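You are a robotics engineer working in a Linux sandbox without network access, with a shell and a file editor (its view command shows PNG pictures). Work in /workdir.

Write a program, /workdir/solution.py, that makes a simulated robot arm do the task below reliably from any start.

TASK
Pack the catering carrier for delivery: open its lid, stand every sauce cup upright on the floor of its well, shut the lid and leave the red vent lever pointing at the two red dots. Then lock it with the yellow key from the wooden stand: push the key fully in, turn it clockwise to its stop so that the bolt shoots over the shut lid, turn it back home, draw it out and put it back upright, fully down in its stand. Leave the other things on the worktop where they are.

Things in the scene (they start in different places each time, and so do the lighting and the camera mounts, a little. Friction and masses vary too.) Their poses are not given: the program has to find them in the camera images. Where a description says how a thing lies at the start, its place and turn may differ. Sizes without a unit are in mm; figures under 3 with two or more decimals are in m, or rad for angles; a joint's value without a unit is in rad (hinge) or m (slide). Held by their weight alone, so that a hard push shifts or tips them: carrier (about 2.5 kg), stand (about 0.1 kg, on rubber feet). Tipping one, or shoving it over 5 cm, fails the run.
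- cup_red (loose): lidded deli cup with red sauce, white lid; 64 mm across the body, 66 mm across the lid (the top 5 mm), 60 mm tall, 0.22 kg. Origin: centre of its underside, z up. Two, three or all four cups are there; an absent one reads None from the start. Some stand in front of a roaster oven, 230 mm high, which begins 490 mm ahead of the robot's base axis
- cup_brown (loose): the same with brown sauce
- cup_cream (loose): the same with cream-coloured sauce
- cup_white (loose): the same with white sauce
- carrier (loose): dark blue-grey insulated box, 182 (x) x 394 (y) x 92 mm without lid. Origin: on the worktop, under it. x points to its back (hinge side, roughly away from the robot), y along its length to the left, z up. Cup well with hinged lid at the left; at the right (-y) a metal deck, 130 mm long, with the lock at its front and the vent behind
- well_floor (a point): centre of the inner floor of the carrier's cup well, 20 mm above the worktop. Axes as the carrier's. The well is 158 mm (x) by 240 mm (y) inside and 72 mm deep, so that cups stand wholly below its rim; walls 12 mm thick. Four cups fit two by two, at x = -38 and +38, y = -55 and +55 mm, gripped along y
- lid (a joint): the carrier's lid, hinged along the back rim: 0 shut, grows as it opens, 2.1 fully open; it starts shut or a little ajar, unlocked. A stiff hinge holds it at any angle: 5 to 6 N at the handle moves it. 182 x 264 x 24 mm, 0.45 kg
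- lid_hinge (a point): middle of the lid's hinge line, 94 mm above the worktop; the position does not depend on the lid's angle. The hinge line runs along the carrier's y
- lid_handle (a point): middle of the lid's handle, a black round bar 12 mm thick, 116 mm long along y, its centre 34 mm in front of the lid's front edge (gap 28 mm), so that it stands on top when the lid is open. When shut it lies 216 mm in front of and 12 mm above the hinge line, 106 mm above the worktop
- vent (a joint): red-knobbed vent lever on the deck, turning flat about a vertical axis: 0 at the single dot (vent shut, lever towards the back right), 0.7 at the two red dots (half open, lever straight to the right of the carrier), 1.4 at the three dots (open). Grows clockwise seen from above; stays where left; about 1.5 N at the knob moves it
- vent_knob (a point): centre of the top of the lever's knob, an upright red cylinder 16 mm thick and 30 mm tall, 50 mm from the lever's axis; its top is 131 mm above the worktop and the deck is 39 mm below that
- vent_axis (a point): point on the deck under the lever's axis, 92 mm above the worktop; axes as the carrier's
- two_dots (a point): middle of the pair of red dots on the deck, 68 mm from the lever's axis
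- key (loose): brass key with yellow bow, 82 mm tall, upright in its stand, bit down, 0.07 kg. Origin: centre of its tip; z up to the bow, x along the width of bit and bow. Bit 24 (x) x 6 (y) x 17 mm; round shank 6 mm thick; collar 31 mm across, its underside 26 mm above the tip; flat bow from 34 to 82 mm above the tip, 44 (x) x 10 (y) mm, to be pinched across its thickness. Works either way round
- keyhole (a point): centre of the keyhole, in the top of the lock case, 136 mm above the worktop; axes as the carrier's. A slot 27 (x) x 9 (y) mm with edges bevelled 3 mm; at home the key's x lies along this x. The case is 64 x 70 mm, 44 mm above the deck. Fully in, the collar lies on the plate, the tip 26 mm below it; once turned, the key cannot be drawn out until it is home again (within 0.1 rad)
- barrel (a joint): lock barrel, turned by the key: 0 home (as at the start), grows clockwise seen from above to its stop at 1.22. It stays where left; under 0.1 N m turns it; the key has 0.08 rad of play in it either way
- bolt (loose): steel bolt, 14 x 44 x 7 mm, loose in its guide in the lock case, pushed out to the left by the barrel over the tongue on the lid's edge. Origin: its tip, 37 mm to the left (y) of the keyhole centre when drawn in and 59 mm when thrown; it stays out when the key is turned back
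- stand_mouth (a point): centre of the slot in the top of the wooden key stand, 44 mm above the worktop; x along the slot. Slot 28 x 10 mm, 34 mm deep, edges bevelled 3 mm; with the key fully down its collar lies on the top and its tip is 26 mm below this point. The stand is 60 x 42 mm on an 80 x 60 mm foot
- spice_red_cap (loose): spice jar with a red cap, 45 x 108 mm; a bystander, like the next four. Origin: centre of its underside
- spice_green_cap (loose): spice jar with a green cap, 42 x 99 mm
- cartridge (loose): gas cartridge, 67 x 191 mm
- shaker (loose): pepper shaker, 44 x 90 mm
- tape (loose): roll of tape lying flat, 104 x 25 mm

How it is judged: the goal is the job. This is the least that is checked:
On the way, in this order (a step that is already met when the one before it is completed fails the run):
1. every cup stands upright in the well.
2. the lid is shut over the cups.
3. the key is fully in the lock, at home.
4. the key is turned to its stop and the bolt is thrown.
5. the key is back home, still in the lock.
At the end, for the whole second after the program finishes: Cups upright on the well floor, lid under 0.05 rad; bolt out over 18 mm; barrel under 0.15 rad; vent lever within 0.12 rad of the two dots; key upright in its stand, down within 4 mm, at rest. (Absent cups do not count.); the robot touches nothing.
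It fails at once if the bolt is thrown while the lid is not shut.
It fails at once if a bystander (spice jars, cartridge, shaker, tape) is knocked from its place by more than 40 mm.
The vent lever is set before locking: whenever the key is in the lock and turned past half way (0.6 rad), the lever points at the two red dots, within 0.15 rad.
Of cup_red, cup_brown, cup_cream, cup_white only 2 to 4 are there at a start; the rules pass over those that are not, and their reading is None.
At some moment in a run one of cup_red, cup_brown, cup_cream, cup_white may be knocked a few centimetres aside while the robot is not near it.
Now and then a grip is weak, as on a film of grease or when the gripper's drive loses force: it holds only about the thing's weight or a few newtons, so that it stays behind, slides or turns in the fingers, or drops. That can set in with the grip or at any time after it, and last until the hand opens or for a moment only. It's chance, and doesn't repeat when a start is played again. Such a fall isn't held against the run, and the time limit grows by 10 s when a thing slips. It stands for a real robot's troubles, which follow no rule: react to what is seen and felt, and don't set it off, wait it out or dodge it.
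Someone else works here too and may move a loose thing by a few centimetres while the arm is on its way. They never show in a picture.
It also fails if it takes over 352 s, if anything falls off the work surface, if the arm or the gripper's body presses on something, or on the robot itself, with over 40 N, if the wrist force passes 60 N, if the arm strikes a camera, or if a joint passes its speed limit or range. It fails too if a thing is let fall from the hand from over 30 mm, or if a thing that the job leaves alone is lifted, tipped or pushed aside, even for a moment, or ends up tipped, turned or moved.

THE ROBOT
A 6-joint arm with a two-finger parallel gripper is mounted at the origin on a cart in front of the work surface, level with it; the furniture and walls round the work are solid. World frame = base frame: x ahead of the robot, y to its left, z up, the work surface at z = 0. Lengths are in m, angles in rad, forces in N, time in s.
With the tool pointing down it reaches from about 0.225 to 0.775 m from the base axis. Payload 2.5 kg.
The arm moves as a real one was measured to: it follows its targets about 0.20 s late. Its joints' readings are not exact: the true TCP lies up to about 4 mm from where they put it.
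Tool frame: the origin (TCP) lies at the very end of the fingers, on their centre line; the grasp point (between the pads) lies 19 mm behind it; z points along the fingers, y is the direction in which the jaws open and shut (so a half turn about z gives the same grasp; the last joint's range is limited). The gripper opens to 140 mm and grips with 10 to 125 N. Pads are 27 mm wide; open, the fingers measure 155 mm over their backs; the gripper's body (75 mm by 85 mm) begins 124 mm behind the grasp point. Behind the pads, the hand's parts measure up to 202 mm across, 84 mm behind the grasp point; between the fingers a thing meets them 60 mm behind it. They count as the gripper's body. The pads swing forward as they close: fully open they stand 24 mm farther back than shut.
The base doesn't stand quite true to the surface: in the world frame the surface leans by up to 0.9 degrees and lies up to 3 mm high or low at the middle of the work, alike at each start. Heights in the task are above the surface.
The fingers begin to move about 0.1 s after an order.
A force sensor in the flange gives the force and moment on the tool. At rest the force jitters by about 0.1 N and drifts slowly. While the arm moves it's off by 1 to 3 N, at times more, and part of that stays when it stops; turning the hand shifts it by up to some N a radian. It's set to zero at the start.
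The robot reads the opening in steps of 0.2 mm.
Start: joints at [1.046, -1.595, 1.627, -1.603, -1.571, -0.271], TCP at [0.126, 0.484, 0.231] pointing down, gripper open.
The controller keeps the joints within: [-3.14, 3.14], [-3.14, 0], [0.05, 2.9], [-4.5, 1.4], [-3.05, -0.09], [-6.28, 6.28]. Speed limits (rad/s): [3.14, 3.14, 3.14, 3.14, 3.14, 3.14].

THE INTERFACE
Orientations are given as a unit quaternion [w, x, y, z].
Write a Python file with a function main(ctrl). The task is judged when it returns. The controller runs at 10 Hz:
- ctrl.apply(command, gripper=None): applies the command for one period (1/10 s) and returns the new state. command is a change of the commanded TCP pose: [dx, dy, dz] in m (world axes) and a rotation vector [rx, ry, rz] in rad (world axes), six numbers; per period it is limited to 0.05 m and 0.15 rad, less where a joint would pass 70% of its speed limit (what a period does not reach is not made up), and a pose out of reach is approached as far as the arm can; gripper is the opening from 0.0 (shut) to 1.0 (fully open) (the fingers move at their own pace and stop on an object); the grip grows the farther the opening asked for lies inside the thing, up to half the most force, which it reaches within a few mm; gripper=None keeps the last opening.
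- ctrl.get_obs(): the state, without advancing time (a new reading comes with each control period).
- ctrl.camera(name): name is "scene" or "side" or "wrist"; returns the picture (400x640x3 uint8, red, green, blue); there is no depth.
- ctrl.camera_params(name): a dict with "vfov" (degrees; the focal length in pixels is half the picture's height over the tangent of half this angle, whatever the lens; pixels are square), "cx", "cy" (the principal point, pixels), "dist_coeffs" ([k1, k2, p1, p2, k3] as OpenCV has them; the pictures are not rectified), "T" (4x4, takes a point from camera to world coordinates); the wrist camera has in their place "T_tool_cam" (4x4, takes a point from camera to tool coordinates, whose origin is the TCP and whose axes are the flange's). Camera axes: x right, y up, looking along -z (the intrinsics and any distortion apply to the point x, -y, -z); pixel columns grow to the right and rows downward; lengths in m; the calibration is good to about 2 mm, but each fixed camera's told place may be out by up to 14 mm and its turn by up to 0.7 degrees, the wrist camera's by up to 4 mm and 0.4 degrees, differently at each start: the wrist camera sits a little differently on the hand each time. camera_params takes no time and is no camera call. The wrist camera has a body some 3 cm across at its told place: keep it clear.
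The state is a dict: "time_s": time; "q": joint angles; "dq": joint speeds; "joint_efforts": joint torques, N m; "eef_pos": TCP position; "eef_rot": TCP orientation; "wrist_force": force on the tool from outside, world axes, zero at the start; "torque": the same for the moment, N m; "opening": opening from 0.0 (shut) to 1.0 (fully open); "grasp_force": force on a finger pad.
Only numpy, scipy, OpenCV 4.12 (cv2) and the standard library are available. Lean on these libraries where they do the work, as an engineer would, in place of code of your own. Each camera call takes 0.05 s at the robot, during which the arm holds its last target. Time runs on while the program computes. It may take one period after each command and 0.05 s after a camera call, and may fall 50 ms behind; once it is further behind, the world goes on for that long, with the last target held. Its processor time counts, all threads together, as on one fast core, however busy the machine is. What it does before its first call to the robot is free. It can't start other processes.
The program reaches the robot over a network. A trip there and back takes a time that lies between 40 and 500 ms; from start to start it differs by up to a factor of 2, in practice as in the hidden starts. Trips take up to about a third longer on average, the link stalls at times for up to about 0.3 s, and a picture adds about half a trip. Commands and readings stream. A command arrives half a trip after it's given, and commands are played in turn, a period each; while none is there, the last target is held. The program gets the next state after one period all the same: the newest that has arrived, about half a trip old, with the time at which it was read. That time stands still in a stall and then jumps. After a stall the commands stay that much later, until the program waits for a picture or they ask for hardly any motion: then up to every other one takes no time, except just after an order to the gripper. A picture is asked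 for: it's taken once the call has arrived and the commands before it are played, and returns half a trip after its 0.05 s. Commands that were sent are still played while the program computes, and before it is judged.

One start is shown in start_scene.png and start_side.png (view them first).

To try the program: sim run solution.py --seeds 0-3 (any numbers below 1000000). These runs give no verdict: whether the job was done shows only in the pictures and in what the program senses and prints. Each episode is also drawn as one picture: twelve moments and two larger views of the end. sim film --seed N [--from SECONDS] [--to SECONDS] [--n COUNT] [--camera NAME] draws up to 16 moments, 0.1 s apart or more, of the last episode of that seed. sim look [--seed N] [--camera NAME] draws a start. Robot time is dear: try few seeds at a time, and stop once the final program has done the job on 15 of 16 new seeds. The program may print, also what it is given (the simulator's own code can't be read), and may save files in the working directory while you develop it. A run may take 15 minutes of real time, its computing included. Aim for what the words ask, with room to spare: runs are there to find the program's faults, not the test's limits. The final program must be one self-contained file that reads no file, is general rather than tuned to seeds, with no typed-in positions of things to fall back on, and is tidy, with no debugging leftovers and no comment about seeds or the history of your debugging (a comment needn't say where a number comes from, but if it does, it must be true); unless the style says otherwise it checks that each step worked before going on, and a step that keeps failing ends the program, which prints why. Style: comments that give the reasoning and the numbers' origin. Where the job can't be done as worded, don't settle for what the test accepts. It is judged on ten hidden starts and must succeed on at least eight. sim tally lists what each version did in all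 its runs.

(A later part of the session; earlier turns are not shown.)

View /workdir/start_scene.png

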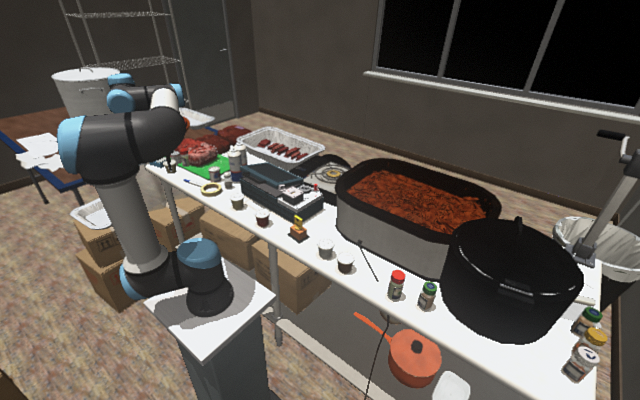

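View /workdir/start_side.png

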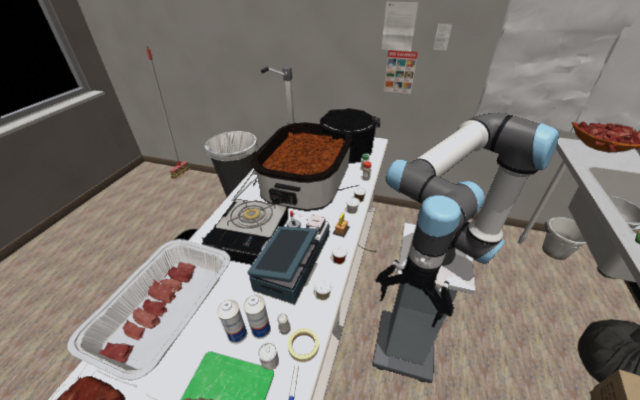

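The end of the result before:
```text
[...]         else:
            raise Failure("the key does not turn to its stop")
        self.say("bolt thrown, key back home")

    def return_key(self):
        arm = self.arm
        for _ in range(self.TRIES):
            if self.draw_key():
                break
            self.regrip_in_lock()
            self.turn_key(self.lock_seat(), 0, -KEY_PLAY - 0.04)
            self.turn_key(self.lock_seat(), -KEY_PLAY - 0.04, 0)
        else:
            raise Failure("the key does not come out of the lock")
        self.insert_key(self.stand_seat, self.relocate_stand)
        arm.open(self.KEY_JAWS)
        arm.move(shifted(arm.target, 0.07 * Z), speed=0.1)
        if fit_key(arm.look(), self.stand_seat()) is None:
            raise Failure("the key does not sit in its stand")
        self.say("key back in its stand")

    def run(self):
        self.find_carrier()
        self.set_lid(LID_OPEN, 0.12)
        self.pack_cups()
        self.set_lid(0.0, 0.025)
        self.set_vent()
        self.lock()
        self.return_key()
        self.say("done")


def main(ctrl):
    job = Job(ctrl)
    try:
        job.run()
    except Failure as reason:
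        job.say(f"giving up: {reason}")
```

```bash
cd /workdir; PYTHONPATH=dev python3 - <<'E'
from ed import *
rep('''    Its corner looks about 160 mm in radius; 100 mm errs on the safe side.
''','''    Its corner looks about 160 mm in radius; 100 mm errs on the safe side. Its foot is set
    back by some 30 mm.
''')
rep("    return np.maximum(beside, z - 0.235).min()","    return np.maximum(beside + 0.03 * np.clip(1 - z / 0.15, 0, 1), z - 0.235).min()")
rep('''        arm.move(shifted(arm.target, (over(*start[:2], height)[2, 3] - arm.target[2, 3]) * Z),
                 speed=0.15)
''','''        rise = (over(*start[:2], height)[2, 3] - arm.target[2, 3]) * Z
        overhang = CUP_RADIUS - roaster_clearance(np.array([arm.target[:3, 3] + rise]))
        arm.move(shifted(arm.target, rise - max(overhang, 0) * X), speed=0.15)
''')
rep("turned > stop - 0.06 else","turned > stop - 0.02 else")
rep("reached > stop - 0.06","reached > stop - 0.02")
rep("            # About the tool's axis, forces have next to no lever. Weak fingers are prised open.\n","            # About the tool's axis, forces have next to no lever. The bit may scrape on the way,\n            # so only a hard stop counts there. A stop prises weak fingers open instead.\n")
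rep("abs(angle - VENT_GOAL) < 0.05:","abs(angle - VENT_GOAL) < 0.06:  # half of what is allowed")
rep("    return np.array(points), np.array(pixels)","    return np.reshape(points, (-1, 3)), np.reshape(pixels, (-1, 2))")
between("        arm.move(hand((0.42, 0.33, 0.27), 2.5)","        sightings = []",'''        route = [hand((0.42, 0.33, 0.27), 2.5)]  # higher than anything on the worktop
        for y in (0.10, 0.03, 0.17):
            arm.move(*route, hand((0.56, y, 0.27)))
            view, route = arm.look(), []
            self.carrier = search_carrier(view, view.camera[:3, 3] + 0.03 * X)
            if len(find_marks(view, self.carrier)[0]) >= 5:
                break
        else:
            raise Failure("the carrier's deck is not in sight")
''')
rep("# higher than anything on the worktop","# higher than cartridge and roaster")
rep('''        self.carrier = calibrate(''','''        if min(len(points) for _, points, _ in sightings) < 3:
            raise Failure("too few marks show on the carrier's deck")
        self.carrier = calibrate(''')
rep("        self.lid = None\n","")
rep('''"""Measure carrier and lid from the front, where the lid shows at any angle."""''','''"""The lid's angle, seen from the front, from where it shows however far it is open."""''')
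rep('''                self.lid = find_lid(view, self.carrier)
                if self.lid is not None:
                    return
''','''                angle = find_lid(view, self.carrier)
                if angle is not None:
                    return angle
''')
rep("def swing_lid(self, goal):","def swing_lid(self, rough, goal):")
rep('''"""Lead the lid by its handle to the angle `goal`. Returns the angle then seen, or None."""''','''"""Lead the lid from about the angle `rough` to `goal`. Returns the angle then seen."""''')
rep("grasp = self.handle_grasp(self.lid)","grasp = self.handle_grasp(rough)")
rep('''        angle = find_lid(arm.look(), self.carrier)
        if angle is None or abs(angle - self.lid) > 0.07:''','''        start = find_lid(arm.look(), self.carrier)
        if start is None or abs(start - rough) > 0.07:''')
rep("self.lid, zero = angle, arm.hold(1)","zero = arm.hold(1)")
rep("arm.feel(self.handle_grasp(angle), 0.035","arm.feel(self.handle_grasp(start), 0.035")
rep("abs(goal - self.lid)","abs(goal - start)")
rep("self.lid + (goal - self.lid)","start + (goal - start)")
rep('''            self.inspect_lid()
            angle = self.swing_lid(goal)''','''            angle = self.swing_lid(self.inspect_lid(), goal)''')
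rep('''        return not arm.feel(grasp, 0.05, 6, arm.hold(1)) and arm.grip(11 * MM, 22)''','''        if arm.feel(grasp, 0.05, 6, arm.hold(1)):
            return False
        return arm.grip(11 * MM, 22)  # the flat 10 mm bow loads the pads as if it were 11''')
rep('''    levels = [(0, 13.5, half)''','''    # Distance behind the TCP and half sizes in x and y, in mm; the fingers' taper is estimated.
    levels = [(0, 13.5, half)''')
rep('''    def lock(self):
''','''    def lock(self):
        """Take the key from its stand, put it in the lock and throw the bolt."""
''')
rep("        self.set_lid(0.0, 0.025)\n","        self.set_lid(0.0, 0.025)  # half of what is allowed\n")
save()
E
grep -n 'self\.lid\b' solution.py; awk 'length>100' solution.py; sim run solution.py --seeds 100-103
```

```text
seed 100: ran (166.88 s, 1.61 s of it while the program computed)
  peaks (forces smoothed over 0.04 s; joint_speed as a share of its limit): {'wrist_N': 17.5, 'joint_speed': 0.48}; upsets: ['cup_cream knocked at 8.1 s']
  printed:
      13.3 s  carrier found, camera calibrated
      31.4 s  lid at 1.91 rad
      58.0 s  cups in the well: 1
      79.5 s  cups in the well: 2
     106.2 s  lid at 0.00 rad
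     117.5 s  vent at 0.68 rad
     139.3 s  key in the lock
     148.7 s  bolt thrown, key back home
     165.5 s  key back in its stand
     165.5 s  done
seed 101: ran (177.61 s, 1.77 s of it while the program computed)
  peaks (forces smoothed over 0.04 s; joint_speed as a share of its limit): {'wrist_N': 16.7, 'joint_speed': 0.48}; upsets: ['cup_brown knocked at 30.5 s']
  printed:
      12.9 s  carrier found, camera calibrated
      30.1 s  lid at 1.91 rad
      55.2 s  cups in the well: 1
      73.9 s  cups in the well: 2
      94.5 s  cups in the well: 3
     119.6 s  lid at 0.00 rad
     130.6 s  vent at 0.68 rad
     150.5 s  key in the lock
     160.2 s  bolt thrown, key back home
     176.2 s  key back in its stand
     176.2 s  done
seed 102: ran (155.55 s, 1.26 s of it while the program computed)
  peaks (forces smoothed over 0.04 s; joint_speed as a share of its limit): {'wrist_N': 22.3, 'joint_speed': 0.48}; upsets: ['cup_cream knocked at 10.8 s', 'cup_red was moved 26 mm at 16.5 s']
  printed:
      12.3 s  carrier found, camera calibrated
      29.1 s  lid at 1.91 rad
      53.6 s  cups in the well: 1
      73.9 s  cups in the well: 2
      98.1 s  lid at 0.01 rad
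     109.6 s  vent at 0.67 rad
     129.2 s  key in the lock
     138.2 s  bolt thrown, key back home
     154.2 s  key back in its stand
     154.2 s  done
seed 103: ran (154.26 s, 1.66 s of it while the program computed)
  peaks (forces smoothed over 0.04 s; joint_speed as a share of its limit): {'wrist_N': 11.7, 'joint_speed': 0.48}; upsets: ['cup_white knocked at 23.4 s', 'cup_cream was moved 18 mm at 37.1 s']
  printed:
      12.5 s  carrier found, camera calibrated
      29.8 s  lid at 1.91 rad
      54.0 s  cups in the well: 1
      74.2 s  cups in the well: 2
      98.7 s  lid at 0.00 rad
     109.4 s  vent at 0.68 rad
     128.8 s  key in the lock
     137.9 s  bolt thrown, key back home
     152.9 s  key back in its stand
     152.9 s  done
seed 100 drawn, picture: /workdir/pics/film_26_100.png
seed 101 drawn, picture: /workdir/pics/film_26_101.png
seed 102 drawn, picture: /workdir/pics/film_26_102.png
seed 103 drawn, picture: /workdir/pics/film_26_103.png
4 run
```

```bash
cd /workdir; cat > dev/ends.py <<'E'
import sys,cv2,glob,numpy as np
ims=[cv2.imread(sorted(glob.glob('pics/film_*_%s.png'%s))[-1])[675:] for s in sys.argv[1:]]
cv2.imwrite('data/m.png',np.vstack(ims))
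E
python3 dev/ends.py 100 101 102 103; sim film --seed 103 --from 128.8 --to 137.8 --n 4 --camera wrist | tee data/l.txt; cp $(awk '{print $NF}' data/l.txt) data/a.png
```

View /workdir/data/m.png

View /workdir/data/a.png

```text
picture: /workdir/pics/part_0_103.png
```

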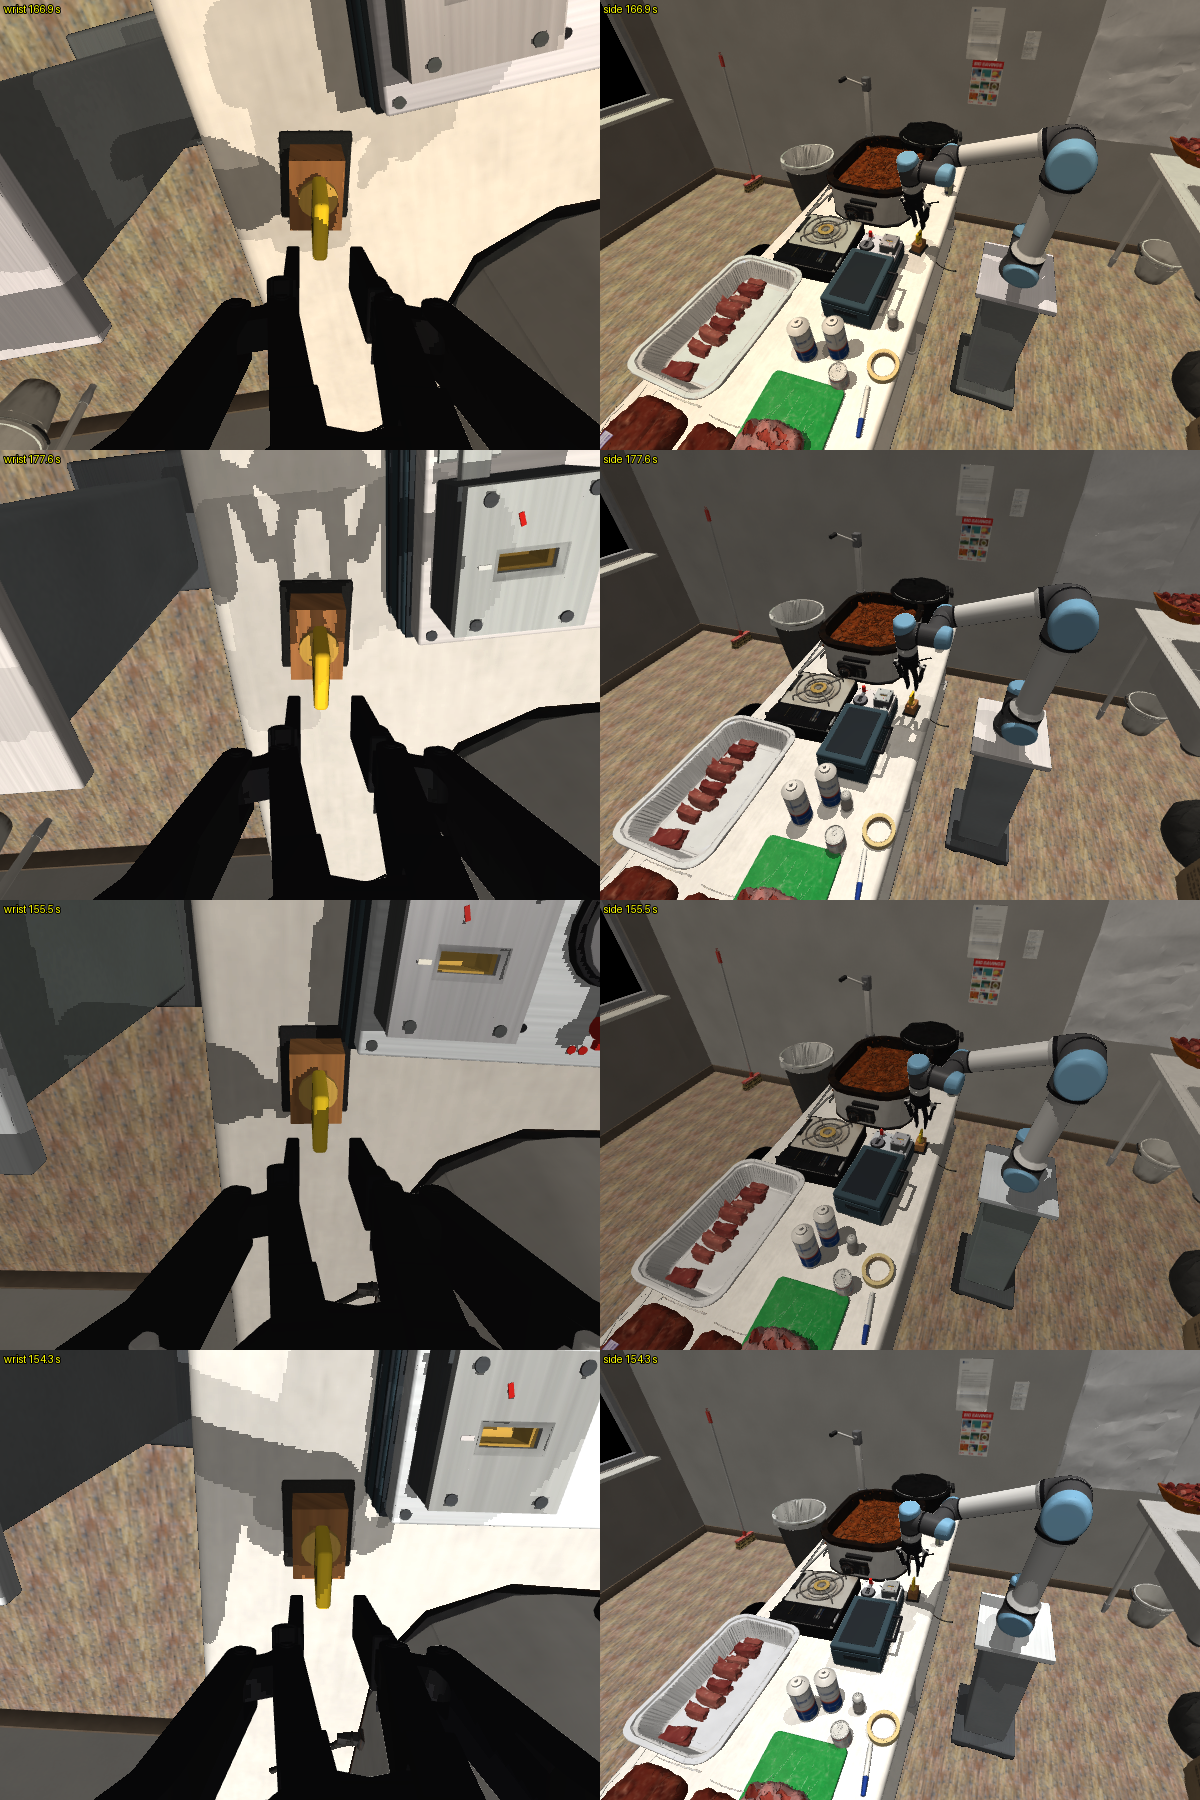

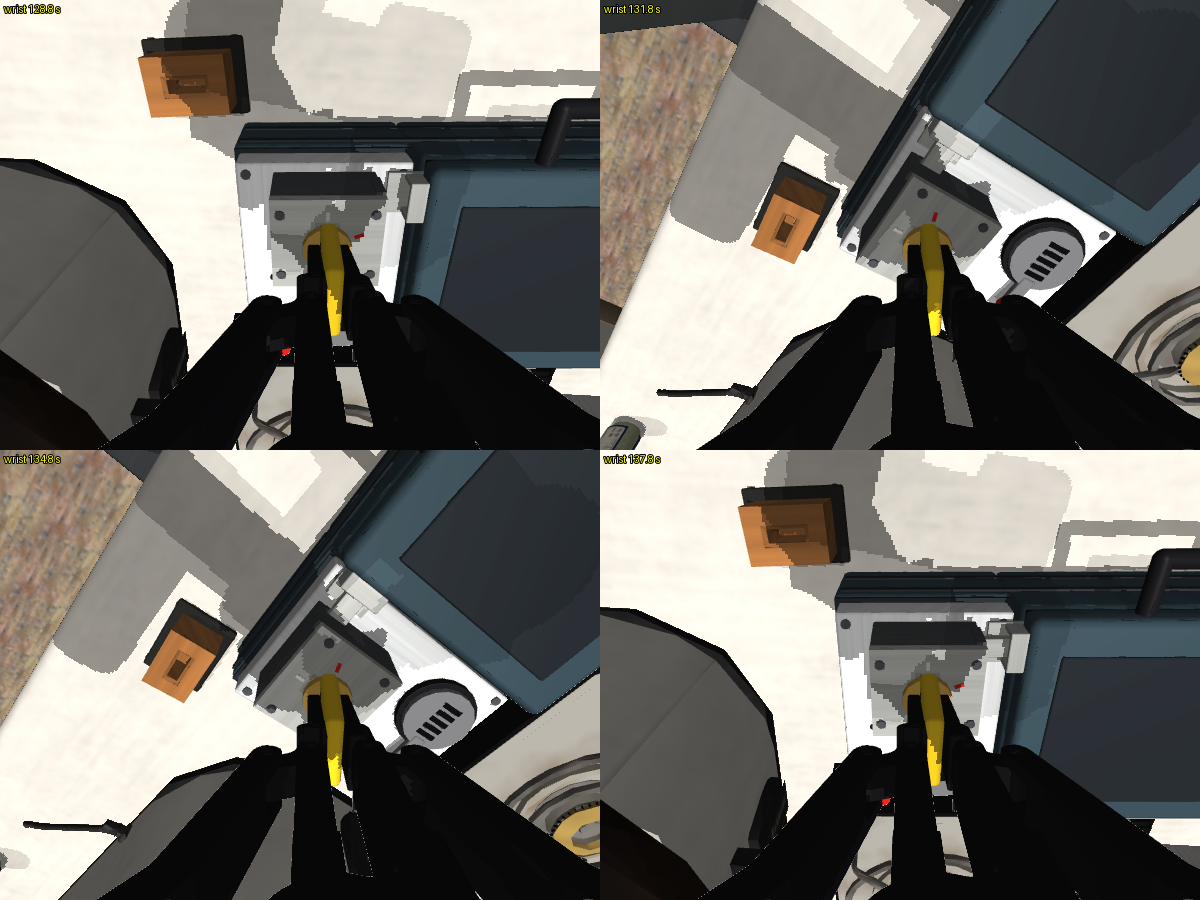

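```bash
cd /workdir; for s in 100 9 $(seq 30 57); do sim look --seed $s --camera side; done | awk '{print $2}' > data/l.txt; python3 -c "
import cv2,numpy as np,pickle
ims=[cv2.resize(cv2.imread(l.strip())[220:380,220:380],None,fx=2,fy=2,interpolation=cv2.INTER_CUBIC) for l in open('data/l.txt')]
for t in ('f_9','f_8','d_4','d_5','d_6','c_3'):
    S=pickle.load(open('data/%s.pkl'%t,'rb'))['shots'];im=[s[1] for s in S if abs(s[2]['eef_pos'][1]-.28)<.002 and abs(s[2]['eef_pos'][2]-.26)<.002][0]
    ims.append(cv2.resize(im[90:250,400:560,::-1],None,fx=2,fy=2,interpolation=cv2.INTER_CUBIC))
cv2.imwrite('data/m.png',np.vstack([np.hstack(ims[i:i+6]) for i in range(0,36,6)]))
"
```

View /workdir/data/m.png

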